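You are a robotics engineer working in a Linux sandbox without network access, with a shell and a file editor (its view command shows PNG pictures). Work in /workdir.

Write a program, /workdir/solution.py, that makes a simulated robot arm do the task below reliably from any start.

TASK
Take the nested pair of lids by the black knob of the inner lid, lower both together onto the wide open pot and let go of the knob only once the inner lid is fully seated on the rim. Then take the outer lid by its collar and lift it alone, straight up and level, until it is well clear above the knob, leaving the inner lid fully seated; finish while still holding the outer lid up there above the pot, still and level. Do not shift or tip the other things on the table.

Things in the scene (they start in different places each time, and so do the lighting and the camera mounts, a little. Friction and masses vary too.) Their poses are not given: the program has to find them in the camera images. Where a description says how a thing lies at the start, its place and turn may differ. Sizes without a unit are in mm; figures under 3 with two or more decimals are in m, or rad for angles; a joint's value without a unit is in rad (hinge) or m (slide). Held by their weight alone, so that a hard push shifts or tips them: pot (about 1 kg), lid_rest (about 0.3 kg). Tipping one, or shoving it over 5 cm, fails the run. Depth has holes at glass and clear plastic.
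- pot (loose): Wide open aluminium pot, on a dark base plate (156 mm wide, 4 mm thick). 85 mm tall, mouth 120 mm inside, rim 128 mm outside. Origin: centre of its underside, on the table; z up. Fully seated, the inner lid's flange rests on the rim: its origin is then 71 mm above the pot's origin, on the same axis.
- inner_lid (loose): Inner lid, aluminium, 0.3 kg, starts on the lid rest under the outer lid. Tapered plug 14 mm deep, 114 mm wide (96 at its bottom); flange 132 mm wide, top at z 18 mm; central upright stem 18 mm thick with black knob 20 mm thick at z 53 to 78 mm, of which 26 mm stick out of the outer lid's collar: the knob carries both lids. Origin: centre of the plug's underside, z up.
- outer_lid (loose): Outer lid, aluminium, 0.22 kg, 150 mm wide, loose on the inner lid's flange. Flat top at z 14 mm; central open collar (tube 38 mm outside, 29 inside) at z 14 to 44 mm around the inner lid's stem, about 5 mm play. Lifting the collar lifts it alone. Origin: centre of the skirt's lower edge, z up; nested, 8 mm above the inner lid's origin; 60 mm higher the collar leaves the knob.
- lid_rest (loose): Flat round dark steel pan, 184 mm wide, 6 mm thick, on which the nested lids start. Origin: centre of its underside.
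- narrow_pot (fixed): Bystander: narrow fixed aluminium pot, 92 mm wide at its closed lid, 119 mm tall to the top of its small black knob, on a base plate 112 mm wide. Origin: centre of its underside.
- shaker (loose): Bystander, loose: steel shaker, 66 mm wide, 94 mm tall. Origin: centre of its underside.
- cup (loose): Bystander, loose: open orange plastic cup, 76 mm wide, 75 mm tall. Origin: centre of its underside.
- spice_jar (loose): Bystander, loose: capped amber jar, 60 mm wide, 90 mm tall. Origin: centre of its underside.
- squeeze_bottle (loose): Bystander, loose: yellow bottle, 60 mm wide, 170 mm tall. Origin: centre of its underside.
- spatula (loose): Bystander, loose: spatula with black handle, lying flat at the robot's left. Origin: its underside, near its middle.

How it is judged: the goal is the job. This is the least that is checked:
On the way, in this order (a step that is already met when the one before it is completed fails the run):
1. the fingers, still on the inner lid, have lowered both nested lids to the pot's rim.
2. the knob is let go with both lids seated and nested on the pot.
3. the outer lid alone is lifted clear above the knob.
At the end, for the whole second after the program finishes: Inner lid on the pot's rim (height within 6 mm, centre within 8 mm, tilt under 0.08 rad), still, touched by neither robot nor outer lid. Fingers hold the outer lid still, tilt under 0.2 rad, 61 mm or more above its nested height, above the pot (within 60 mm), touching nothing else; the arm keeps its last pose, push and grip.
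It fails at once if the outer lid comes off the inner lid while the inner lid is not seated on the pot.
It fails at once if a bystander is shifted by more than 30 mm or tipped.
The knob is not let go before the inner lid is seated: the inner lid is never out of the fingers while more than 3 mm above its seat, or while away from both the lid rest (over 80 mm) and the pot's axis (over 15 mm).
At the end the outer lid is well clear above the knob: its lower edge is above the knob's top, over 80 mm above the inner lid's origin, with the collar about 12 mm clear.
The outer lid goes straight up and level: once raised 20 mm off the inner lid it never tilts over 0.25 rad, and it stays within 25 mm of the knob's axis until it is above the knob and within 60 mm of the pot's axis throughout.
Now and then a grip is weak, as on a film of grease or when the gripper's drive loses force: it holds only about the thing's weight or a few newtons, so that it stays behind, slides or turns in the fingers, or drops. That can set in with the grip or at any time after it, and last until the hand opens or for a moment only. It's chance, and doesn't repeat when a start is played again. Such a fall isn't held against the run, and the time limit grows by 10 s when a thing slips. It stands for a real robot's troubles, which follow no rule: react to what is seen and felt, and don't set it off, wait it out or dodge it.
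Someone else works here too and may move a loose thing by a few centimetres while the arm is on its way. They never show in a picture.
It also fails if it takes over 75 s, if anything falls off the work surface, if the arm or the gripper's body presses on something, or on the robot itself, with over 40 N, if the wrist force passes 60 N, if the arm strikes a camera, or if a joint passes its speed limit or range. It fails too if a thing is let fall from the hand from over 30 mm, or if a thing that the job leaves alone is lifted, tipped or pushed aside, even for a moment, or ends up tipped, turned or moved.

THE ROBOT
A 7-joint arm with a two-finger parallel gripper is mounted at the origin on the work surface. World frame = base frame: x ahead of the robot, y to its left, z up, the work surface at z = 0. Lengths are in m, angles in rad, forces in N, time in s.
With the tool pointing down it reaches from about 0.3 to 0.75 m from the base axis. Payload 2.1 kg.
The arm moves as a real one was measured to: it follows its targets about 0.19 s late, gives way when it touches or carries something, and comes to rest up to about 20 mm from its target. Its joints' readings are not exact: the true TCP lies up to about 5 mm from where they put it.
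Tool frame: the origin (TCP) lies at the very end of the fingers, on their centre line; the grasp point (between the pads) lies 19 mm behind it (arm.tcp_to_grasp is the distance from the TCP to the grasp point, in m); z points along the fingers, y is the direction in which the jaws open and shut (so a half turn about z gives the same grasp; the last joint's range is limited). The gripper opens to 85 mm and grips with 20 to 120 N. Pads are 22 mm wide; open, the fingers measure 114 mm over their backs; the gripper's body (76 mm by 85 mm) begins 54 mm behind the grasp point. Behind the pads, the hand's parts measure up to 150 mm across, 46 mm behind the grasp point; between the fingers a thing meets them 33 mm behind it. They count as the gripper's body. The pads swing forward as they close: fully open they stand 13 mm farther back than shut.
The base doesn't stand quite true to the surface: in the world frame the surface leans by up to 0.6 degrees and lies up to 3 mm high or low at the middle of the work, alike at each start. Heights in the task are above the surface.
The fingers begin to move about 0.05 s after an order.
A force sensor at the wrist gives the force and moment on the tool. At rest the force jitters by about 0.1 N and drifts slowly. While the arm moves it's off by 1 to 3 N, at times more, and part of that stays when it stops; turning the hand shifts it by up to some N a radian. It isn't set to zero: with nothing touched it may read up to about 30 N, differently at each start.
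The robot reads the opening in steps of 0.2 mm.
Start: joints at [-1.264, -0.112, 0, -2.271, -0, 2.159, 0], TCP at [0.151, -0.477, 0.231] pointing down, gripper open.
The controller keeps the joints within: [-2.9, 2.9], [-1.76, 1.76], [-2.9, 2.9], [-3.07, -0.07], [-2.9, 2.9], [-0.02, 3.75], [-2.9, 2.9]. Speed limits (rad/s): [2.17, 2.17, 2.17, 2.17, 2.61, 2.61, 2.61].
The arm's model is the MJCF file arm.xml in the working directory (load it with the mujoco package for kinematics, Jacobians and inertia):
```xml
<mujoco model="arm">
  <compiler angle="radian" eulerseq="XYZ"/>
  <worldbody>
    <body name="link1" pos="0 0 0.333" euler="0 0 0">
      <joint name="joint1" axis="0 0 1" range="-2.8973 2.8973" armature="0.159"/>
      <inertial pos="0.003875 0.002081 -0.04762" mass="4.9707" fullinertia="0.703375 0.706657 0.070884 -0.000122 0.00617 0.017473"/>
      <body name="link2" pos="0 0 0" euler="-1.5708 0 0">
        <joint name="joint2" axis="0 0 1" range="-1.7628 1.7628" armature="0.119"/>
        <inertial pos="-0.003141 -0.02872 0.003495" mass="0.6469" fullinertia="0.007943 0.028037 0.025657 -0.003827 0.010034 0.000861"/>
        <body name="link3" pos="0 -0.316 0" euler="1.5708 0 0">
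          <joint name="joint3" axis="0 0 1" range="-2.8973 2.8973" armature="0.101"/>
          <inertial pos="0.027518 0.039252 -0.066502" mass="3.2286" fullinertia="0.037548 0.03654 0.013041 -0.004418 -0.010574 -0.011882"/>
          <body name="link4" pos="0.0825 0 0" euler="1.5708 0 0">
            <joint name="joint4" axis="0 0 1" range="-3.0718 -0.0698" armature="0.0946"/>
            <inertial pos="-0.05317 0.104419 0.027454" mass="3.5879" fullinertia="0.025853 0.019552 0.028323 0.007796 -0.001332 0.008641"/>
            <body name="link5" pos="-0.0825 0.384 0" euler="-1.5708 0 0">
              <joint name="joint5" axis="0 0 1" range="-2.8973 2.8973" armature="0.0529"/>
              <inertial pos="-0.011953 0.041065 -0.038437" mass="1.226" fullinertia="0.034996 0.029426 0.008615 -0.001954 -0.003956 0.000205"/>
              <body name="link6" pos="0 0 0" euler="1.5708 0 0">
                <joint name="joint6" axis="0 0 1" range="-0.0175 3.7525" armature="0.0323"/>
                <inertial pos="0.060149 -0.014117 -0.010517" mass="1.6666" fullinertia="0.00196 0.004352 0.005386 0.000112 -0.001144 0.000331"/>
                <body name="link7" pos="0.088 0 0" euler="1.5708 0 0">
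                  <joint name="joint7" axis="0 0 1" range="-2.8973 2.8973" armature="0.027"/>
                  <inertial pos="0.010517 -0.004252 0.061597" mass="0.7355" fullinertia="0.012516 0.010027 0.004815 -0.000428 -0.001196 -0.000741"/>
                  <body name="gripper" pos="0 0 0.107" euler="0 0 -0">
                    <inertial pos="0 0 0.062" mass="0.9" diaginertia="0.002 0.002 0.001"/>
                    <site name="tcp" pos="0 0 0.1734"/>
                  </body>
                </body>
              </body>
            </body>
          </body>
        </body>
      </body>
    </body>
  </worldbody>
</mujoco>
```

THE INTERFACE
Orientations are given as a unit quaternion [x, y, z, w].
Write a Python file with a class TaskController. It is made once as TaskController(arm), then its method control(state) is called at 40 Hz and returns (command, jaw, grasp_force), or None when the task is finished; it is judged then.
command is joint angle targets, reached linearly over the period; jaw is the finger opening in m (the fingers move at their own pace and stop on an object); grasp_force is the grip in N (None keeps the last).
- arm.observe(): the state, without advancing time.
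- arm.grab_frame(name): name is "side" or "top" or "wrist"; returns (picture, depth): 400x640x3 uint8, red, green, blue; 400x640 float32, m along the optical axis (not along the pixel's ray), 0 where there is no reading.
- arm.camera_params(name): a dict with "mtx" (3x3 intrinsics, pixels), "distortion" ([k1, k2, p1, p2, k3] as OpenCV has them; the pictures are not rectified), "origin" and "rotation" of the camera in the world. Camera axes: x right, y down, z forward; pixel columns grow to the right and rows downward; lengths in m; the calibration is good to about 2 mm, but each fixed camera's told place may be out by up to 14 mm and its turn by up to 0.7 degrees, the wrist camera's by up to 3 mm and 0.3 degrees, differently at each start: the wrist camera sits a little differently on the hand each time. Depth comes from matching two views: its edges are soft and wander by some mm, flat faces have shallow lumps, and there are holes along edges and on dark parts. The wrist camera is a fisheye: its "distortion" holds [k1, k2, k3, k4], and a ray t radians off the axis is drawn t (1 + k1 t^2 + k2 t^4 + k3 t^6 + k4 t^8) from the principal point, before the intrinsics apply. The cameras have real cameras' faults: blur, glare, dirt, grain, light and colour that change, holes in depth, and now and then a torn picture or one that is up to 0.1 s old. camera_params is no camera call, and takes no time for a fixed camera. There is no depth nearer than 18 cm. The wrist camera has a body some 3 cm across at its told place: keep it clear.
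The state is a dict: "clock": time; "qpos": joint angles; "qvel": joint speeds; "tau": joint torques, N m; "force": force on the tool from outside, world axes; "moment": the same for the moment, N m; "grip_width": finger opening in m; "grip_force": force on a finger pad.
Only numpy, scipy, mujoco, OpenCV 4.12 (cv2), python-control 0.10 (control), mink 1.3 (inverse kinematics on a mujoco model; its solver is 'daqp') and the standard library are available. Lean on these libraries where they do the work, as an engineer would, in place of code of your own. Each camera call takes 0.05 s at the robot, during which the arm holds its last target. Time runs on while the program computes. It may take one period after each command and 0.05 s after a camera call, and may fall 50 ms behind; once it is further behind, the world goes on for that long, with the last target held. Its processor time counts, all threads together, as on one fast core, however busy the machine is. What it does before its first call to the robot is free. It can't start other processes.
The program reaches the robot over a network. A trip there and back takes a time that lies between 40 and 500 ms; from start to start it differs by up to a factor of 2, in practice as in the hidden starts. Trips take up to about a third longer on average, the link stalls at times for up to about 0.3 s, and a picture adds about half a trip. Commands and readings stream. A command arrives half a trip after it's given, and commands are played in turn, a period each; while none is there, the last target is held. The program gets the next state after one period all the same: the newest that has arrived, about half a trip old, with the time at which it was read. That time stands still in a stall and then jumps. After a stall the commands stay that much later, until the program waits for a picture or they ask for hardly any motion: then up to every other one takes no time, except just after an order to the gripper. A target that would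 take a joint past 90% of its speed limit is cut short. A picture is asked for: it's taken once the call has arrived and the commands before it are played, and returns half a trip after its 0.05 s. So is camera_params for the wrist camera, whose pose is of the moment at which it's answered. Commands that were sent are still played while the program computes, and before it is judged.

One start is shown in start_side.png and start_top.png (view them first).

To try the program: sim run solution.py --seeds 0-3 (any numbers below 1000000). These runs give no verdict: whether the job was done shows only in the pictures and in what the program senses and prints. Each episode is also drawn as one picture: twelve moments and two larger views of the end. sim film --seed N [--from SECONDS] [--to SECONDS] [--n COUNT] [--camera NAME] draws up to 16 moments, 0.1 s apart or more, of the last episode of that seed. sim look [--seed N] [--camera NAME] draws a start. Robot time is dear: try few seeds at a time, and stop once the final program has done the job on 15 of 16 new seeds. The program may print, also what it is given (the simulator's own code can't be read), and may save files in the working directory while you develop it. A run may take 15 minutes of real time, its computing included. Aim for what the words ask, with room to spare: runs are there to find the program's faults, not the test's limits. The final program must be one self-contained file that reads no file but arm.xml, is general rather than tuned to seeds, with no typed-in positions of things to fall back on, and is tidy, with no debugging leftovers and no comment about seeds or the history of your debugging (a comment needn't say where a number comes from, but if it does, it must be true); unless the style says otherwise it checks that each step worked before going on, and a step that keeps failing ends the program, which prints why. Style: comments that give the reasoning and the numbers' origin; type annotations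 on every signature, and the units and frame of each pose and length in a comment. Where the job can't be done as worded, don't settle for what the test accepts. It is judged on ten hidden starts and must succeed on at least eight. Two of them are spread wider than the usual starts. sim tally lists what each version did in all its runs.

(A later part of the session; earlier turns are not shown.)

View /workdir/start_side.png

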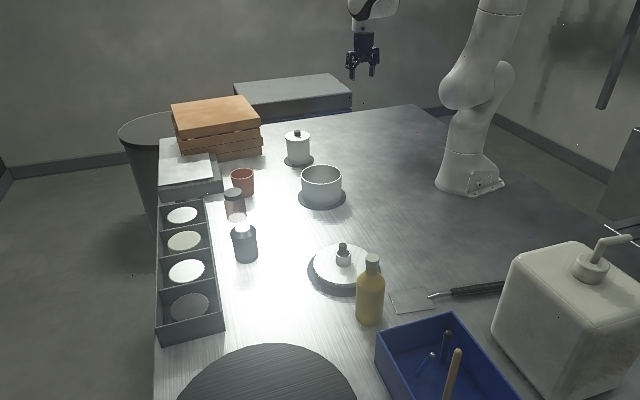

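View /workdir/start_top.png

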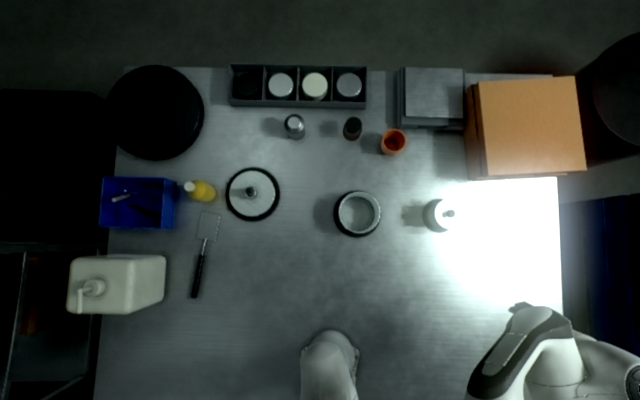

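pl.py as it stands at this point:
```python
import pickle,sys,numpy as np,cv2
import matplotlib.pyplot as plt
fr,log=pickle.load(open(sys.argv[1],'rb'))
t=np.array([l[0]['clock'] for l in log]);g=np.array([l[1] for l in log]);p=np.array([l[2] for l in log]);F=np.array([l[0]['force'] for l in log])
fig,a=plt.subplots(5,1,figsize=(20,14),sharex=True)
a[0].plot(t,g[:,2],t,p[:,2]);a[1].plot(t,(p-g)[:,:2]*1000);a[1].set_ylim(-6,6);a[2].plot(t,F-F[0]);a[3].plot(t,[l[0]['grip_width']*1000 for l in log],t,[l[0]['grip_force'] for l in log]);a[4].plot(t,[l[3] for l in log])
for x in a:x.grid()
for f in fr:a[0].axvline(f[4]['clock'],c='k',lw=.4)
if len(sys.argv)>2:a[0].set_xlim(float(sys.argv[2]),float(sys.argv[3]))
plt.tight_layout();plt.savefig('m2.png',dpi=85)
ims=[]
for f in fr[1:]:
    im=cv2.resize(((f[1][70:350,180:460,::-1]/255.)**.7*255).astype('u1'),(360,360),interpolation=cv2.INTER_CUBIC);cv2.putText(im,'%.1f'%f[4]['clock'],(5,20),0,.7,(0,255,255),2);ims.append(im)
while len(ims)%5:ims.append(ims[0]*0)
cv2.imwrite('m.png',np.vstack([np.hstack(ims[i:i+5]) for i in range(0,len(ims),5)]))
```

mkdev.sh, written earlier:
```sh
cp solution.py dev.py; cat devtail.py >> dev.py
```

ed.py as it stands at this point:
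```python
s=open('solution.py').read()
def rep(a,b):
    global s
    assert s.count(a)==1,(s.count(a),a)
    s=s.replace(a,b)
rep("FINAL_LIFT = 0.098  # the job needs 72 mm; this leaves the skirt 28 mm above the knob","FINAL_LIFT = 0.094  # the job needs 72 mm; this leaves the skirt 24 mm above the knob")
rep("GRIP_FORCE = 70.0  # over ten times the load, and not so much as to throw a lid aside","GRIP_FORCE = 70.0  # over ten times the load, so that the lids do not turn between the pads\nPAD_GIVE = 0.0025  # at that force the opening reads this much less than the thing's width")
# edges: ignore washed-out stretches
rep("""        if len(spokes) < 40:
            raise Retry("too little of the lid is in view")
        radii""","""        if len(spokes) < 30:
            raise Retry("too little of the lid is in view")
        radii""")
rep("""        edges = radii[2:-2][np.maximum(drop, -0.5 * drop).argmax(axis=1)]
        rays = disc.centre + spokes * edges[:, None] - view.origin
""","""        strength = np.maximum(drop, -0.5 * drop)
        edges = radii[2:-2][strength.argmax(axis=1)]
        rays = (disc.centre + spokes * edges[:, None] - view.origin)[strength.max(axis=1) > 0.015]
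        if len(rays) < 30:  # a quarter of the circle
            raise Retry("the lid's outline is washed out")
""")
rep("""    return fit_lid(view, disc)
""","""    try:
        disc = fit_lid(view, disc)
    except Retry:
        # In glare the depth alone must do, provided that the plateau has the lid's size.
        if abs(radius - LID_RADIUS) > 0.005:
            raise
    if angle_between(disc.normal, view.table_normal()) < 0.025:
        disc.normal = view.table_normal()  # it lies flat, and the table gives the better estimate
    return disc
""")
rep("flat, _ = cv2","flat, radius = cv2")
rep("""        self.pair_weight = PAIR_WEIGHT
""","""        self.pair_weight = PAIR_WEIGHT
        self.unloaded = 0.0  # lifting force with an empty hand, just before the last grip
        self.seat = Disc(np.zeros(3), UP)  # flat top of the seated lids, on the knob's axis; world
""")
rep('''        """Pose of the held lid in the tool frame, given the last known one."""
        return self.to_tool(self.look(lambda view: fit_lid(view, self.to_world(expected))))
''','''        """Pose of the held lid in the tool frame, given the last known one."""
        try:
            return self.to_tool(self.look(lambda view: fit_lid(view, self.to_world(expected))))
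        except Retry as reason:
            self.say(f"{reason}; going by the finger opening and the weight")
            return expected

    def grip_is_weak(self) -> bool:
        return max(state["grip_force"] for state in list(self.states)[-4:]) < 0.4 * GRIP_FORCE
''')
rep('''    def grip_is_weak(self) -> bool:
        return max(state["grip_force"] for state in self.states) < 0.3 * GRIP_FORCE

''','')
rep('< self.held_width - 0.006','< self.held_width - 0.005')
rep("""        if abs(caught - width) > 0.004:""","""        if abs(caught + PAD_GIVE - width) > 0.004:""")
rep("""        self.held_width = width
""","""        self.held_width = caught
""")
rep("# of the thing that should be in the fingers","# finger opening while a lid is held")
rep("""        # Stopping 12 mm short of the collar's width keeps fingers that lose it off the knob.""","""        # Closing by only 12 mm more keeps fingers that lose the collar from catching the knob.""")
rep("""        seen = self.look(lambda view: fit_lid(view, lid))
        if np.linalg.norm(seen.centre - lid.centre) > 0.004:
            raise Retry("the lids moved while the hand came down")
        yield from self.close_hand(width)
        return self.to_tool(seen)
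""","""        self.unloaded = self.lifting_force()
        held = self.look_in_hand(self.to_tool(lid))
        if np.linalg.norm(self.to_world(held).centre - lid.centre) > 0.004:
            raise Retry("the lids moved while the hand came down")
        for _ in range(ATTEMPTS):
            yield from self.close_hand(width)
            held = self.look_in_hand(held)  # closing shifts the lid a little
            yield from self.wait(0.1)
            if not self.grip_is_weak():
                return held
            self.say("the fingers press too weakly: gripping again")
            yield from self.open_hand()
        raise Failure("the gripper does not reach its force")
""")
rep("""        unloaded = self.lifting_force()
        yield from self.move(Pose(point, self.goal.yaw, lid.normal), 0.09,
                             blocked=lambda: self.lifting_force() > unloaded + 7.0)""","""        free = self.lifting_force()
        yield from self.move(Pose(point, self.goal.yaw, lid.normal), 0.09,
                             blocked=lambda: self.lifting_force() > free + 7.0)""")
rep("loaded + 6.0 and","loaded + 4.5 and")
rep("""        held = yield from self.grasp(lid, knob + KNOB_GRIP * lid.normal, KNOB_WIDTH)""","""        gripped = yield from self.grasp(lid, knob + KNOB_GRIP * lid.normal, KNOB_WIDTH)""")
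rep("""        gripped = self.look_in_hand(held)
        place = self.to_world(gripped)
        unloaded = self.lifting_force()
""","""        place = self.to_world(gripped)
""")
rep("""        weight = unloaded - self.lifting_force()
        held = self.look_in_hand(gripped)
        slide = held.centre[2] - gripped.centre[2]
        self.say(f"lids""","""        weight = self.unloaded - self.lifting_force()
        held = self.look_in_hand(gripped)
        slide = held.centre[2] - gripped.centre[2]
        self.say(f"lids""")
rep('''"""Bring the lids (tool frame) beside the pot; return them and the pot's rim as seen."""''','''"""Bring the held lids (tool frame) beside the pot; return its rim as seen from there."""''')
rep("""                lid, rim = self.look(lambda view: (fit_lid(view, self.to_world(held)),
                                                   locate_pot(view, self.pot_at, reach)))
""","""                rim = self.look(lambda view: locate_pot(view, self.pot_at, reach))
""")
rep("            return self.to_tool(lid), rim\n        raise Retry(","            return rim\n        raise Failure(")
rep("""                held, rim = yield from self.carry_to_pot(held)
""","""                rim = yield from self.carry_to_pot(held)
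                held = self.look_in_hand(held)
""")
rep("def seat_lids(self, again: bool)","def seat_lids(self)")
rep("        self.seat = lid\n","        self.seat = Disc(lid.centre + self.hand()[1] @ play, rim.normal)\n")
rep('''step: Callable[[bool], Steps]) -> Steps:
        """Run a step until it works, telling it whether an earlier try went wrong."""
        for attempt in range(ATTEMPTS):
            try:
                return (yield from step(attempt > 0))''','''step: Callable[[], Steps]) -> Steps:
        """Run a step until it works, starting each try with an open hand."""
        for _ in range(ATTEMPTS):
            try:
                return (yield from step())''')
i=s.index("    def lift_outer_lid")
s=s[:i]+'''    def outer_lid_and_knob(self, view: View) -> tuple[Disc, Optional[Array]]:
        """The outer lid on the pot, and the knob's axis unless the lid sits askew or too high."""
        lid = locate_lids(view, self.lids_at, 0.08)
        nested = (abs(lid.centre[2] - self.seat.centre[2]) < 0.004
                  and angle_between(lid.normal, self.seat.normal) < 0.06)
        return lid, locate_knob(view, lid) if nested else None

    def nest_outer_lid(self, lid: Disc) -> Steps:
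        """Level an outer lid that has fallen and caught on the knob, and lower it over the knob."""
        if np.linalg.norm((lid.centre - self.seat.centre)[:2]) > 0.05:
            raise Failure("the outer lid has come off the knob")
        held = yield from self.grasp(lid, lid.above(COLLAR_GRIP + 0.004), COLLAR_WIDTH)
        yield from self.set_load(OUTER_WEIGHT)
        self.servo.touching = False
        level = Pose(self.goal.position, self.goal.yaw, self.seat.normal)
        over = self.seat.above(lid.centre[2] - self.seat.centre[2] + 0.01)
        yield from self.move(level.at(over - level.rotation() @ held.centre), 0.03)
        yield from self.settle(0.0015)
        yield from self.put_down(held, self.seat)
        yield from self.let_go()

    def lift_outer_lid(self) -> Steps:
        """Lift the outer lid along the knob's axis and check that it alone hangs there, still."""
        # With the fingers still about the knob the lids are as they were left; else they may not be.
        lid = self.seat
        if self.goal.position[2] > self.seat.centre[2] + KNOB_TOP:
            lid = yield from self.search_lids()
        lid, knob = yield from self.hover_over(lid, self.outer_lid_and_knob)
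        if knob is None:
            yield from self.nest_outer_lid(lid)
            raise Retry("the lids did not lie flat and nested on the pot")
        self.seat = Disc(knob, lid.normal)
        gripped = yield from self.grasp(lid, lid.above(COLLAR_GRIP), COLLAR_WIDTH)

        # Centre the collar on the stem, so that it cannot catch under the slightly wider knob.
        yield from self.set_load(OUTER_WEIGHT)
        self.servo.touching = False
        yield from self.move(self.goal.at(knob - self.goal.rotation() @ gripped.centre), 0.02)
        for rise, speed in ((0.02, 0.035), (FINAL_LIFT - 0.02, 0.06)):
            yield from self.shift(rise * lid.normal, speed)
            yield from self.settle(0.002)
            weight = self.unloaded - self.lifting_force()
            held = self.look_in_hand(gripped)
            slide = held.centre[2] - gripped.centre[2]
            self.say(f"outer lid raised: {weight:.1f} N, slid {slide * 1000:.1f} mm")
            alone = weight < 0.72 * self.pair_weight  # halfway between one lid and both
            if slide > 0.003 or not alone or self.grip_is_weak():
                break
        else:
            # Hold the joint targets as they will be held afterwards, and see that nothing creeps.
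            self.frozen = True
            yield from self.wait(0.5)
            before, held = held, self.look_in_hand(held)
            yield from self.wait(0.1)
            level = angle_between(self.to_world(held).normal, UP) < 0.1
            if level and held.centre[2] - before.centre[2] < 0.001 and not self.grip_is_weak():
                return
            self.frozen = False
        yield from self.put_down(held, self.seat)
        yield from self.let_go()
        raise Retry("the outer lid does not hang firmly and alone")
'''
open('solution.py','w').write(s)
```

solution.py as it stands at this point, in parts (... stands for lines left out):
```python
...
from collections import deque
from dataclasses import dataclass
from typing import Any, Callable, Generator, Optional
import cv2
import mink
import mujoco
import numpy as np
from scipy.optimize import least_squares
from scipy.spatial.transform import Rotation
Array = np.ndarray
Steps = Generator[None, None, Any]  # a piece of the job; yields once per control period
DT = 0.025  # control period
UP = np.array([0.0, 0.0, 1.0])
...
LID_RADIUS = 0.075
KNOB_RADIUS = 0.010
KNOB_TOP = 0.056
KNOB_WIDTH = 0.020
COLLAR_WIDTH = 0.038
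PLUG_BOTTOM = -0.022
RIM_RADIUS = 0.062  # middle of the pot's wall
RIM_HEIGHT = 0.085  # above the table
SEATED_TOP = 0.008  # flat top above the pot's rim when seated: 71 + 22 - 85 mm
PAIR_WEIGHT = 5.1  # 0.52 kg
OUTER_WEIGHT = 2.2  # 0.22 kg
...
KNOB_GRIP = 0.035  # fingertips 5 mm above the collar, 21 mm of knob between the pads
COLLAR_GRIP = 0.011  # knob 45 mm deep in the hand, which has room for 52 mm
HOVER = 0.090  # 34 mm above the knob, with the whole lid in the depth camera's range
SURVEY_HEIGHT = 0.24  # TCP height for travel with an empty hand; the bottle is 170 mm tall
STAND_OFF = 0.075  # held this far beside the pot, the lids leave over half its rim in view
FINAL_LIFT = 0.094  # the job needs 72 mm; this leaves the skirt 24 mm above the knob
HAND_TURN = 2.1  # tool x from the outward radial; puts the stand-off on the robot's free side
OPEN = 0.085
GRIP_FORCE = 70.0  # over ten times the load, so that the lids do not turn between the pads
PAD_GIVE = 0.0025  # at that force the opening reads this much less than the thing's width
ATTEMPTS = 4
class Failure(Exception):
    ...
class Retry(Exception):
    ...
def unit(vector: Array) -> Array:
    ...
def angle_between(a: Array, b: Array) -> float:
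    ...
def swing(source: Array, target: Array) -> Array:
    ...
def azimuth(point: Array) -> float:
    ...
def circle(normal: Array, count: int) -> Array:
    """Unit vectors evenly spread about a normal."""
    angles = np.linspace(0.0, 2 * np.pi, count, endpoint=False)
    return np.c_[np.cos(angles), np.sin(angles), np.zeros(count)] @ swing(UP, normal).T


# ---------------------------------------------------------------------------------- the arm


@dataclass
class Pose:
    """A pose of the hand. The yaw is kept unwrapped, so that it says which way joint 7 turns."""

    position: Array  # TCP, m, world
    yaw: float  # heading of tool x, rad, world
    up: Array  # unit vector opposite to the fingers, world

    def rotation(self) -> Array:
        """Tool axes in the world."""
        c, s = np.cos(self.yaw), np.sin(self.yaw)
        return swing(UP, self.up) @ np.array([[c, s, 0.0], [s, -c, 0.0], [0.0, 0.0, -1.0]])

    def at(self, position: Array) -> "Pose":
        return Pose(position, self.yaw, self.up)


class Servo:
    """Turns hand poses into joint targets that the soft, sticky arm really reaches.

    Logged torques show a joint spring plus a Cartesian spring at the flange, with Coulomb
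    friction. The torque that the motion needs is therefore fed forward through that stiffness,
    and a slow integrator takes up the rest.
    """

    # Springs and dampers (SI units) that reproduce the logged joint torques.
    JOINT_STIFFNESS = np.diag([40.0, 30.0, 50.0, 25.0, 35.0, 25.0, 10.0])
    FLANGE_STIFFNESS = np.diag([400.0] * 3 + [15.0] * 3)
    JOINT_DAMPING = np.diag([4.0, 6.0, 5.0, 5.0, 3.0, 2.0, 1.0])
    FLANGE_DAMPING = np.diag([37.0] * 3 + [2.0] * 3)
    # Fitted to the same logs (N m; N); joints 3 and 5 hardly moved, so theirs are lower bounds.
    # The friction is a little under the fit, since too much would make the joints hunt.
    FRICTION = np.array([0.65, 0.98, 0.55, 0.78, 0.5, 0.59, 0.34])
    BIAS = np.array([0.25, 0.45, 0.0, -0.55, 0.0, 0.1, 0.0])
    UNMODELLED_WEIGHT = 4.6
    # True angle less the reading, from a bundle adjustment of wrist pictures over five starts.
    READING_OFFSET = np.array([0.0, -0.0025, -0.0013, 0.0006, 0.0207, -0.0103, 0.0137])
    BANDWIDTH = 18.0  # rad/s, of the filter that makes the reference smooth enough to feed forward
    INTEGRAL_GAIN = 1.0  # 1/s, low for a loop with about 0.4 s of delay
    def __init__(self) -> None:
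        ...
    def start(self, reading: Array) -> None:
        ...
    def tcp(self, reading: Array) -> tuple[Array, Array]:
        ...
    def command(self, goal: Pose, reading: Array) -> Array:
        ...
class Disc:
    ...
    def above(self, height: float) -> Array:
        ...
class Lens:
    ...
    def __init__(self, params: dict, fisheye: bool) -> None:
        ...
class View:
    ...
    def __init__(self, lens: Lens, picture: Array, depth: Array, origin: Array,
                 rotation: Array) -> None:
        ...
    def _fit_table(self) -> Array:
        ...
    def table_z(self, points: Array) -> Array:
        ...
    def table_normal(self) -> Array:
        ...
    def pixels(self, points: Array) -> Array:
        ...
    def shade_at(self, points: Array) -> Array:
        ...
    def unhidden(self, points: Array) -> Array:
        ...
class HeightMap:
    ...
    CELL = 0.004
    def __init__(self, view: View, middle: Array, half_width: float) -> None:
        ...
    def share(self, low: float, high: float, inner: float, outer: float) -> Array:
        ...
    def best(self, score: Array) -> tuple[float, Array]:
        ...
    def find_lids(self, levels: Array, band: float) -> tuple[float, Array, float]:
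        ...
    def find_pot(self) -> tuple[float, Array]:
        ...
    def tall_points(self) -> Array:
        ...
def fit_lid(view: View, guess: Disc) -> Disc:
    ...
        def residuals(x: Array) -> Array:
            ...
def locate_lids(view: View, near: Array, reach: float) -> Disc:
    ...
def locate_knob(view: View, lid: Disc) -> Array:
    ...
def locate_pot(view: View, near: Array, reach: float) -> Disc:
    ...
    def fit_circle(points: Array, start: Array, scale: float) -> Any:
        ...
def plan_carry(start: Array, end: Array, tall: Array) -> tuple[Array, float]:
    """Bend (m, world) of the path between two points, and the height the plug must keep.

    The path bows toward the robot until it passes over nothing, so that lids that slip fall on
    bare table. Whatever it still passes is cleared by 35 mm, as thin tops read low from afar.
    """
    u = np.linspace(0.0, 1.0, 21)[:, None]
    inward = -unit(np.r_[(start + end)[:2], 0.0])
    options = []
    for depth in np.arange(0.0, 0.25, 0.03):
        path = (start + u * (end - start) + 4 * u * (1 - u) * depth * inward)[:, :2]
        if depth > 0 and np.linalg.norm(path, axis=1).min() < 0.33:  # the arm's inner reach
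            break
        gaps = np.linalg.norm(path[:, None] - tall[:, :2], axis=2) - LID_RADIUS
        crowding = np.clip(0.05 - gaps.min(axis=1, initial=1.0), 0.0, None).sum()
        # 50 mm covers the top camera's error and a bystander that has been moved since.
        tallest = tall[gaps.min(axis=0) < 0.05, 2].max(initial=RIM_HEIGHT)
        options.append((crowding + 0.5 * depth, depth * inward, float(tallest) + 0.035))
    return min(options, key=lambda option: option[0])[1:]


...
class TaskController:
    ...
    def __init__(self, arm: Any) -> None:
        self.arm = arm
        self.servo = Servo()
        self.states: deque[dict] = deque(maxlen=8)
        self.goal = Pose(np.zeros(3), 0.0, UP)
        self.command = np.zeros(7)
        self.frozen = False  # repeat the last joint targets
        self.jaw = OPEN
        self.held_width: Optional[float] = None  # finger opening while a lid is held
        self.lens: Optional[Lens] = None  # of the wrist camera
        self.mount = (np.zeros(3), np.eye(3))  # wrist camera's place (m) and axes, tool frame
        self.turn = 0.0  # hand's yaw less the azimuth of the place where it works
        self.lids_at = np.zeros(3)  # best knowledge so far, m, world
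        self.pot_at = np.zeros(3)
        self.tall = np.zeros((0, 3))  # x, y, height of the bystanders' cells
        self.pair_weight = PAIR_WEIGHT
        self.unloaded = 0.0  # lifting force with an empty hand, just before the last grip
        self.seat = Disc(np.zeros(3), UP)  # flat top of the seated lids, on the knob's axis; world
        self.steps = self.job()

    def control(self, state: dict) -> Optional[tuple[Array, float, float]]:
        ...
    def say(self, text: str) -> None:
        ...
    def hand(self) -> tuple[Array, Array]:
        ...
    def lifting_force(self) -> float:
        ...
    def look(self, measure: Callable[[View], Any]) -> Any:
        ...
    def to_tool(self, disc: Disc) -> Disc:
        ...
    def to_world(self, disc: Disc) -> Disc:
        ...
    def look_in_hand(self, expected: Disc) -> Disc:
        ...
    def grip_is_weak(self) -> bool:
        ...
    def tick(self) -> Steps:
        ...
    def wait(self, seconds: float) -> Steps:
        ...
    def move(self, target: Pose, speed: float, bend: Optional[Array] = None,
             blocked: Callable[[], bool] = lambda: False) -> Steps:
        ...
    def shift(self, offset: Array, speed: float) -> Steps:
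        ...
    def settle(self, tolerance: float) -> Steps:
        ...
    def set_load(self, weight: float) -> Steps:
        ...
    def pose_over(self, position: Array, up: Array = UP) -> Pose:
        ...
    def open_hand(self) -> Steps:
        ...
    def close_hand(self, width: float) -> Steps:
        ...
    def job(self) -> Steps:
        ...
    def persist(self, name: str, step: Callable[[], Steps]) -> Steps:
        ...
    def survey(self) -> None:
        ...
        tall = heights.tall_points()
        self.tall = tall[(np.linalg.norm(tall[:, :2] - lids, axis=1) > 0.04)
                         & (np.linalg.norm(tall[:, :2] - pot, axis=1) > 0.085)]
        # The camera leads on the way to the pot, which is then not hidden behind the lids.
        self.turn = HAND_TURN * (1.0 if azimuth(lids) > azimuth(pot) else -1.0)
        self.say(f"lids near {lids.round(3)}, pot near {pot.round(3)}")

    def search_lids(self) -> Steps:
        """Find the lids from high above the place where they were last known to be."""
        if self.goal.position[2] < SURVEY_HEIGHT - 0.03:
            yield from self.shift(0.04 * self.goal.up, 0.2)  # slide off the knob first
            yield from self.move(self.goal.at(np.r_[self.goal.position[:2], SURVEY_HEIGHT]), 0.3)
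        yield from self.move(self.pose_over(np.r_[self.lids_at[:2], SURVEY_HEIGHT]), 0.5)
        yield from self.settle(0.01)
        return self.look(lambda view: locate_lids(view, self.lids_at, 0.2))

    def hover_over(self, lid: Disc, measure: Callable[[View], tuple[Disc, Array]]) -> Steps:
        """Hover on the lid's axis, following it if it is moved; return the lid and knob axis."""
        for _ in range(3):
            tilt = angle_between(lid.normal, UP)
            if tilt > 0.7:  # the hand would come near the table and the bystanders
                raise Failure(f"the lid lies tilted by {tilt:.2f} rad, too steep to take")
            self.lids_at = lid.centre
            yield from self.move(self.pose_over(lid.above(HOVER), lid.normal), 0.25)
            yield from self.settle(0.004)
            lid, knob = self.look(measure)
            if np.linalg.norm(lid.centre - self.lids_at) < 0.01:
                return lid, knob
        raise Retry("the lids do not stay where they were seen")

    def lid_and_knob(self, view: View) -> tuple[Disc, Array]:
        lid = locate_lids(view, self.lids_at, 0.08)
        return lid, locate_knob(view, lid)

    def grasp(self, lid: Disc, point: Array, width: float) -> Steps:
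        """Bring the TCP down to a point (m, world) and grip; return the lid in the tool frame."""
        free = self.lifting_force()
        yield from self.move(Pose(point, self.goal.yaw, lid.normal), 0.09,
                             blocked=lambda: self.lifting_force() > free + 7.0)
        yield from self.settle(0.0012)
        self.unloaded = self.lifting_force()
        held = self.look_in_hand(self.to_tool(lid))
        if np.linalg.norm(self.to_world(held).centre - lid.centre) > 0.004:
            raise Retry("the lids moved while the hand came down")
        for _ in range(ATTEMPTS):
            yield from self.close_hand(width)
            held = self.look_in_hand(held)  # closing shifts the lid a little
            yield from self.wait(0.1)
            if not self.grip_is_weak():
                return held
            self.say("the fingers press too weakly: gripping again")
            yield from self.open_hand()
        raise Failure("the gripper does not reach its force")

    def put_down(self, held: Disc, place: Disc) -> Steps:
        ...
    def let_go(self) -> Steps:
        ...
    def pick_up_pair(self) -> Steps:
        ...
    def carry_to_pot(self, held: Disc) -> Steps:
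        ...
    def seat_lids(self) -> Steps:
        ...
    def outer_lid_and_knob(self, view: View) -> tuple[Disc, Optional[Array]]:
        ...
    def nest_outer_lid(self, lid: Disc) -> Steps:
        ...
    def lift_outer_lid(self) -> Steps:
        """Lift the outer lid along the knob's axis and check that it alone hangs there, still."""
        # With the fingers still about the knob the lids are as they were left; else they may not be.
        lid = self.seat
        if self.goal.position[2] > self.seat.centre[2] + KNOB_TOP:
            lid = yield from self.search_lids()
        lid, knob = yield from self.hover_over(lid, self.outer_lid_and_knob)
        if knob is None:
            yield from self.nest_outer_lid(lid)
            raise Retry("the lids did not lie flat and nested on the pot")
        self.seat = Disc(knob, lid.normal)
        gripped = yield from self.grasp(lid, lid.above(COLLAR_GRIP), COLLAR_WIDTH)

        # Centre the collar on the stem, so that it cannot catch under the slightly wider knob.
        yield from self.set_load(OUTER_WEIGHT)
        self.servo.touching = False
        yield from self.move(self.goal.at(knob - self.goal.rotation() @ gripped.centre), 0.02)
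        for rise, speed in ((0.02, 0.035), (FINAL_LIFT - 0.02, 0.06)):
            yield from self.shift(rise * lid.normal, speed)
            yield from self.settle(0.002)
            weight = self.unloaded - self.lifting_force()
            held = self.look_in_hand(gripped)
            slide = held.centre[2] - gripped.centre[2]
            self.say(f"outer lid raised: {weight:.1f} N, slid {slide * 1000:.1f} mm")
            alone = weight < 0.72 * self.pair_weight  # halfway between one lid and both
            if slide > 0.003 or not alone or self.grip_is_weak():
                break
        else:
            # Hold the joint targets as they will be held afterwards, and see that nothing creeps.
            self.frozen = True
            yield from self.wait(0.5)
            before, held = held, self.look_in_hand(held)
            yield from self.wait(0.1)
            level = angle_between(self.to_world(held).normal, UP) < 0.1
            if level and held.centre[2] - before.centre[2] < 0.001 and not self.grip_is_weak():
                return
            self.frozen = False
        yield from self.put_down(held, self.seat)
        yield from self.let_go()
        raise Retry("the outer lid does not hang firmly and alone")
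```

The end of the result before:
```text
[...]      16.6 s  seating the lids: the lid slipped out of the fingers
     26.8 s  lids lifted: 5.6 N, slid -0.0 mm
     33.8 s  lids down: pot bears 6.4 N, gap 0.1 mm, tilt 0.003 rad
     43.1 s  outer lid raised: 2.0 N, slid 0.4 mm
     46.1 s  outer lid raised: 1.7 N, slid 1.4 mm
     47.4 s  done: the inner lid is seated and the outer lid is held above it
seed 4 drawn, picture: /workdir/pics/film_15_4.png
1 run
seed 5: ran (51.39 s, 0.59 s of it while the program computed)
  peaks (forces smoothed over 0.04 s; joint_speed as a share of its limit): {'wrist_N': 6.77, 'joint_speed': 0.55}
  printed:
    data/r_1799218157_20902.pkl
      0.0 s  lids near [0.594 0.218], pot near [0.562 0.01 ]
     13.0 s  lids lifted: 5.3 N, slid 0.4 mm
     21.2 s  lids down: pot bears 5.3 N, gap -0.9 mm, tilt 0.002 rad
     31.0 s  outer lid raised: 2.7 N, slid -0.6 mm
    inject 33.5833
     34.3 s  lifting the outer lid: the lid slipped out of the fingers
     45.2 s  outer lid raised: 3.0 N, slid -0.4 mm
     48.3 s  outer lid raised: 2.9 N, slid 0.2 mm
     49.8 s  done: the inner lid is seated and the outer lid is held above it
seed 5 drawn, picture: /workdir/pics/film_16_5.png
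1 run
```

```bash
cd /workdir; python pl.py data/r_1799218099_19035.pkl; sim film --seed 4 --from 14.3 --to 24 --n 12 --camera side
```

View /workdir/m.png

```text
picture: /workdir/pics/part_0_4.png
```

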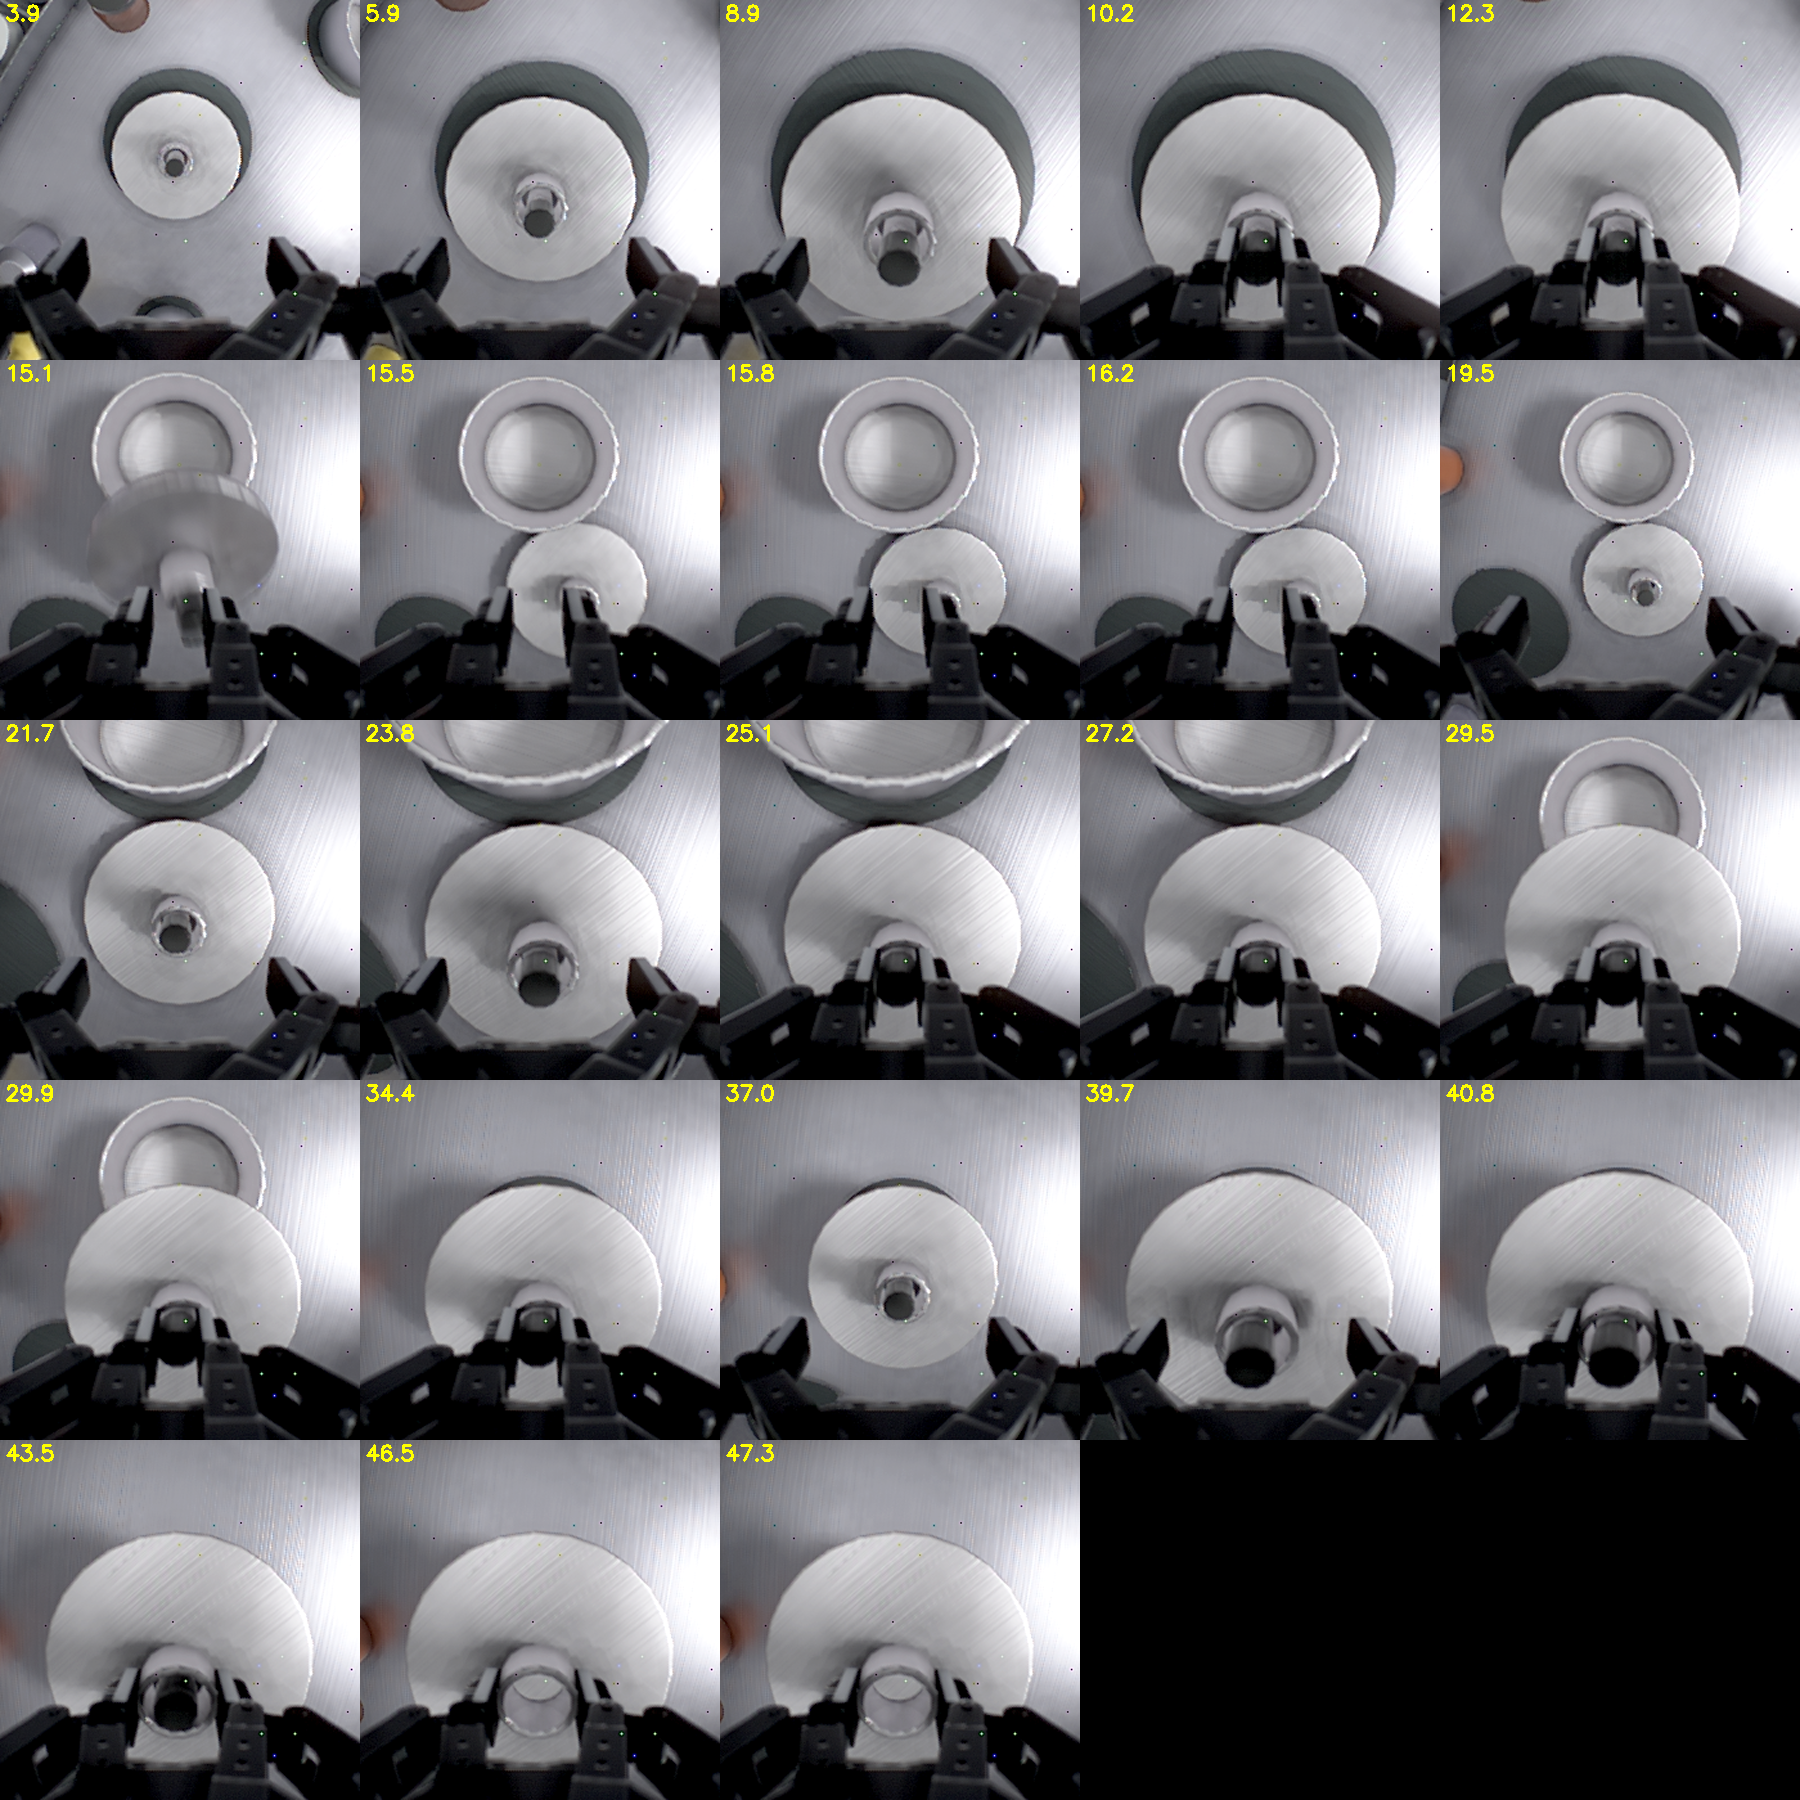

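```bash
cd /workdir; cat > ed2.py <<'E'
s=open('solution.py').read()
def rep(a,b):
    global s
    assert s.count(a)==1,(s.count(a),a)
    s=s.replace(a,b)
rep("""        held = self.look_in_hand(self.to_tool(lid))
        if np.linalg.norm(self.to_world(held).centre - lid.centre) > 0.004:
            raise Retry("the lids moved while the hand came down")
""","""        try:
            seen = self.look(lambda view: fit_lid(view, lid))
        except Retry:
            # The lid is gone or lost in glare. Look again from above; a second time it is glare.
            if not self.glare:
                self.glare = True
                raise
            seen = lid
        if np.linalg.norm(seen.centre - lid.centre) > 0.004:
            raise Retry("the lids moved while the hand came down")
        held = self.to_tool(seen)
""")
rep("""        self.pair_weight = PAIR_WEIGHT
""","""        self.glare = False  # the lid's outline has failed to show from close by
        self.pair_weight = PAIR_WEIGHT
""")
rep("""        yield from self.move(self.pose_over(np.r_[self.lids_at[:2], SURVEY_HEIGHT]), 0.5)
""","""        target = self.pose_over(np.r_[self.lids_at[:2], SURVEY_HEIGHT])
        # A long straight path would cut close by the base, where joint 1 has to race: bow it out.
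        middle = np.r_[(self.goal.position + target.position)[:2] / 2, 0.0]
        radius = min(0.42, np.linalg.norm(target.position[:2]))
        yield from self.move(target, 0.5, max(0.0, radius - np.linalg.norm(middle)) * unit(middle))
""")
rep("""    for depth in np.arange(0.0, 0.25, 0.03):
        path = (start + u * (end - start) + 4 * u * (1 - u) * depth * inward)[:, :2]
        if depth > 0 and np.linalg.norm(path, axis=1).min() < 0.33:  # the arm's inner reach
            break
""","""    for depth in np.arange(-0.12, 0.25, 0.03):
        path = (start + u * (end - start) + 4 * u * (1 - u) * depth * inward)[:, :2]
        # Stay well within the arm's reach, unless the path's ends lie further out or in.
        radii = np.linalg.norm(path, axis=1)
        ends = radii[[0, -1]]
        strain = np.abs(radii - np.clip(radii, min(0.33, *ends), max(0.45, *ends))).max()
""")
rep("options.append((crowding + 0.5 * depth, depth * inward, float(tallest) + 0.035))","cost = crowding + 0.5 * abs(depth) + 50.0 * strain\n        options.append((cost, depth * inward, float(tallest) + 0.035))")
rep("so theirs are lower bounds.","so theirs are rough.")
rep("from a bundle adjustment of wrist pictures over five starts.","from a bundle adjustment of wrist pictures of the table.")
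rep('''def search_lids(self) -> Steps:
        """Find the lids from high above the place where they were last known to be."""''','''def search_lids(self) -> Steps:
        """Look from high above where the lids were last known to be; return the outer lid."""''')
rep('''    def hover_over(self, lid: Disc, measure: Callable[[View], tuple[Disc, Array]]) -> Steps:''','''    def hover_over(self, lid: Disc,
                   measure: Callable[[View], tuple[Disc, Optional[Array]]]) -> Steps:''')
rep('''    def lid_and_knob(self, view: View) -> tuple[Disc, Array]:
''','''    def lid_and_knob(self, view: View) -> tuple[Disc, Array]:
        """The outer lid and the point (m, world) where the knob's axis meets its top."""
''')
rep("""        # With the fingers still about the knob the lids are as they were left; else they may not be.
""","""        # From above the knob the lid may have fallen askew, so find it before coming close.
""")
open('solution.py','w').write(s)
E
python ed2.py; sh mkdev.sh; awk 'length>100' solution.py
cat >> inj.py <<'E'
    def shift(s,o,v):
        yield from super().shift(o,v)
        if MODE=='D' and not s.fired and s.held_width and s.held_width>.025 and o[2]>.06:
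            yield from super().shift(np.array([.008,.003,0]),.03)
            yield from s.wait(.5)
            s.fired=1;s.cnt=10;s.w=s.held_width;print('inject');yield from s.wait(1)
E
(cat dev.py; echo "MODE='D'"; cat inj.py) > injD.py; sim run injD.py --seeds 7
```

```text
seed 7: ran (46.29 s, 0.58 s of it while the program computed)
  peaks (forces smoothed over 0.04 s; joint_speed as a share of its limit): {'wrist_N': 7.36, 'joint_speed': 0.57}
  printed:
    data/r_1799218294_23100.pkl
      0.0 s  lids near [0.498 0.066], pot near [ 0.522 -0.202]
     10.4 s  lids lifted: 5.6 N, slid -0.0 mm
     17.8 s  lids down: pot bears 8.6 N, gap -0.3 mm, tilt 0.003 rad
     27.1 s  outer lid raised: 1.9 N, slid 1.4 mm
    inject
     31.3 s  lifting the outer lid: the lid slipped out of the fingers
     40.5 s  outer lid raised: 2.1 N, slid -0.0 mm
     43.7 s  outer lid raised: 2.6 N, slid -0.9 mm
     44.8 s  done: the inner lid is seated and the outer lid is held above it
seed 7 drawn, picture: /workdir/pics/film_17_7.png
1 run
```

```bash
cd /workdir; sed -i 's/\[.008,.003,0\]/[.016,.004,0]/' injD.py; sim run injD.py --seeds 7; python pl.py $(ls data/r_* | tail -1)
```

View /workdir/m.png

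```text
seed 7: ran (39.78 s, 1.34 s of it while the program computed)
  peaks (forces smoothed over 0.04 s; joint_speed as a share of its limit): {'wrist_N': 7.38, 'joint_speed': 0.57}
  printed:
    data/r_1799218356_24880.pkl
      0.0 s  lids near [0.498 0.066], pot near [ 0.522 -0.202]
     10.5 s  lids lifted: 5.7 N, slid -0.1 mm
     17.9 s  lids down: pot bears 8.2 N, gap -0.3 mm, tilt 0.004 rad
     27.1 s  outer lid raised: 1.9 N, slid -0.5 mm
    inject
     31.8 s  lifting the outer lid: the lid slipped out of the fingers
     33.9 s  lifting the outer lid: the lid's outline does not fit
     35.6 s  lifting the outer lid: the lid's outline does not fit
     37.2 s  lifting the outer lid: the lid's outline does not fit
     37.2 s  giving up: lifting the outer lid failed 4 times
seed 7 drawn, picture: /workdir/pics/film_18_7.png
1 run
```

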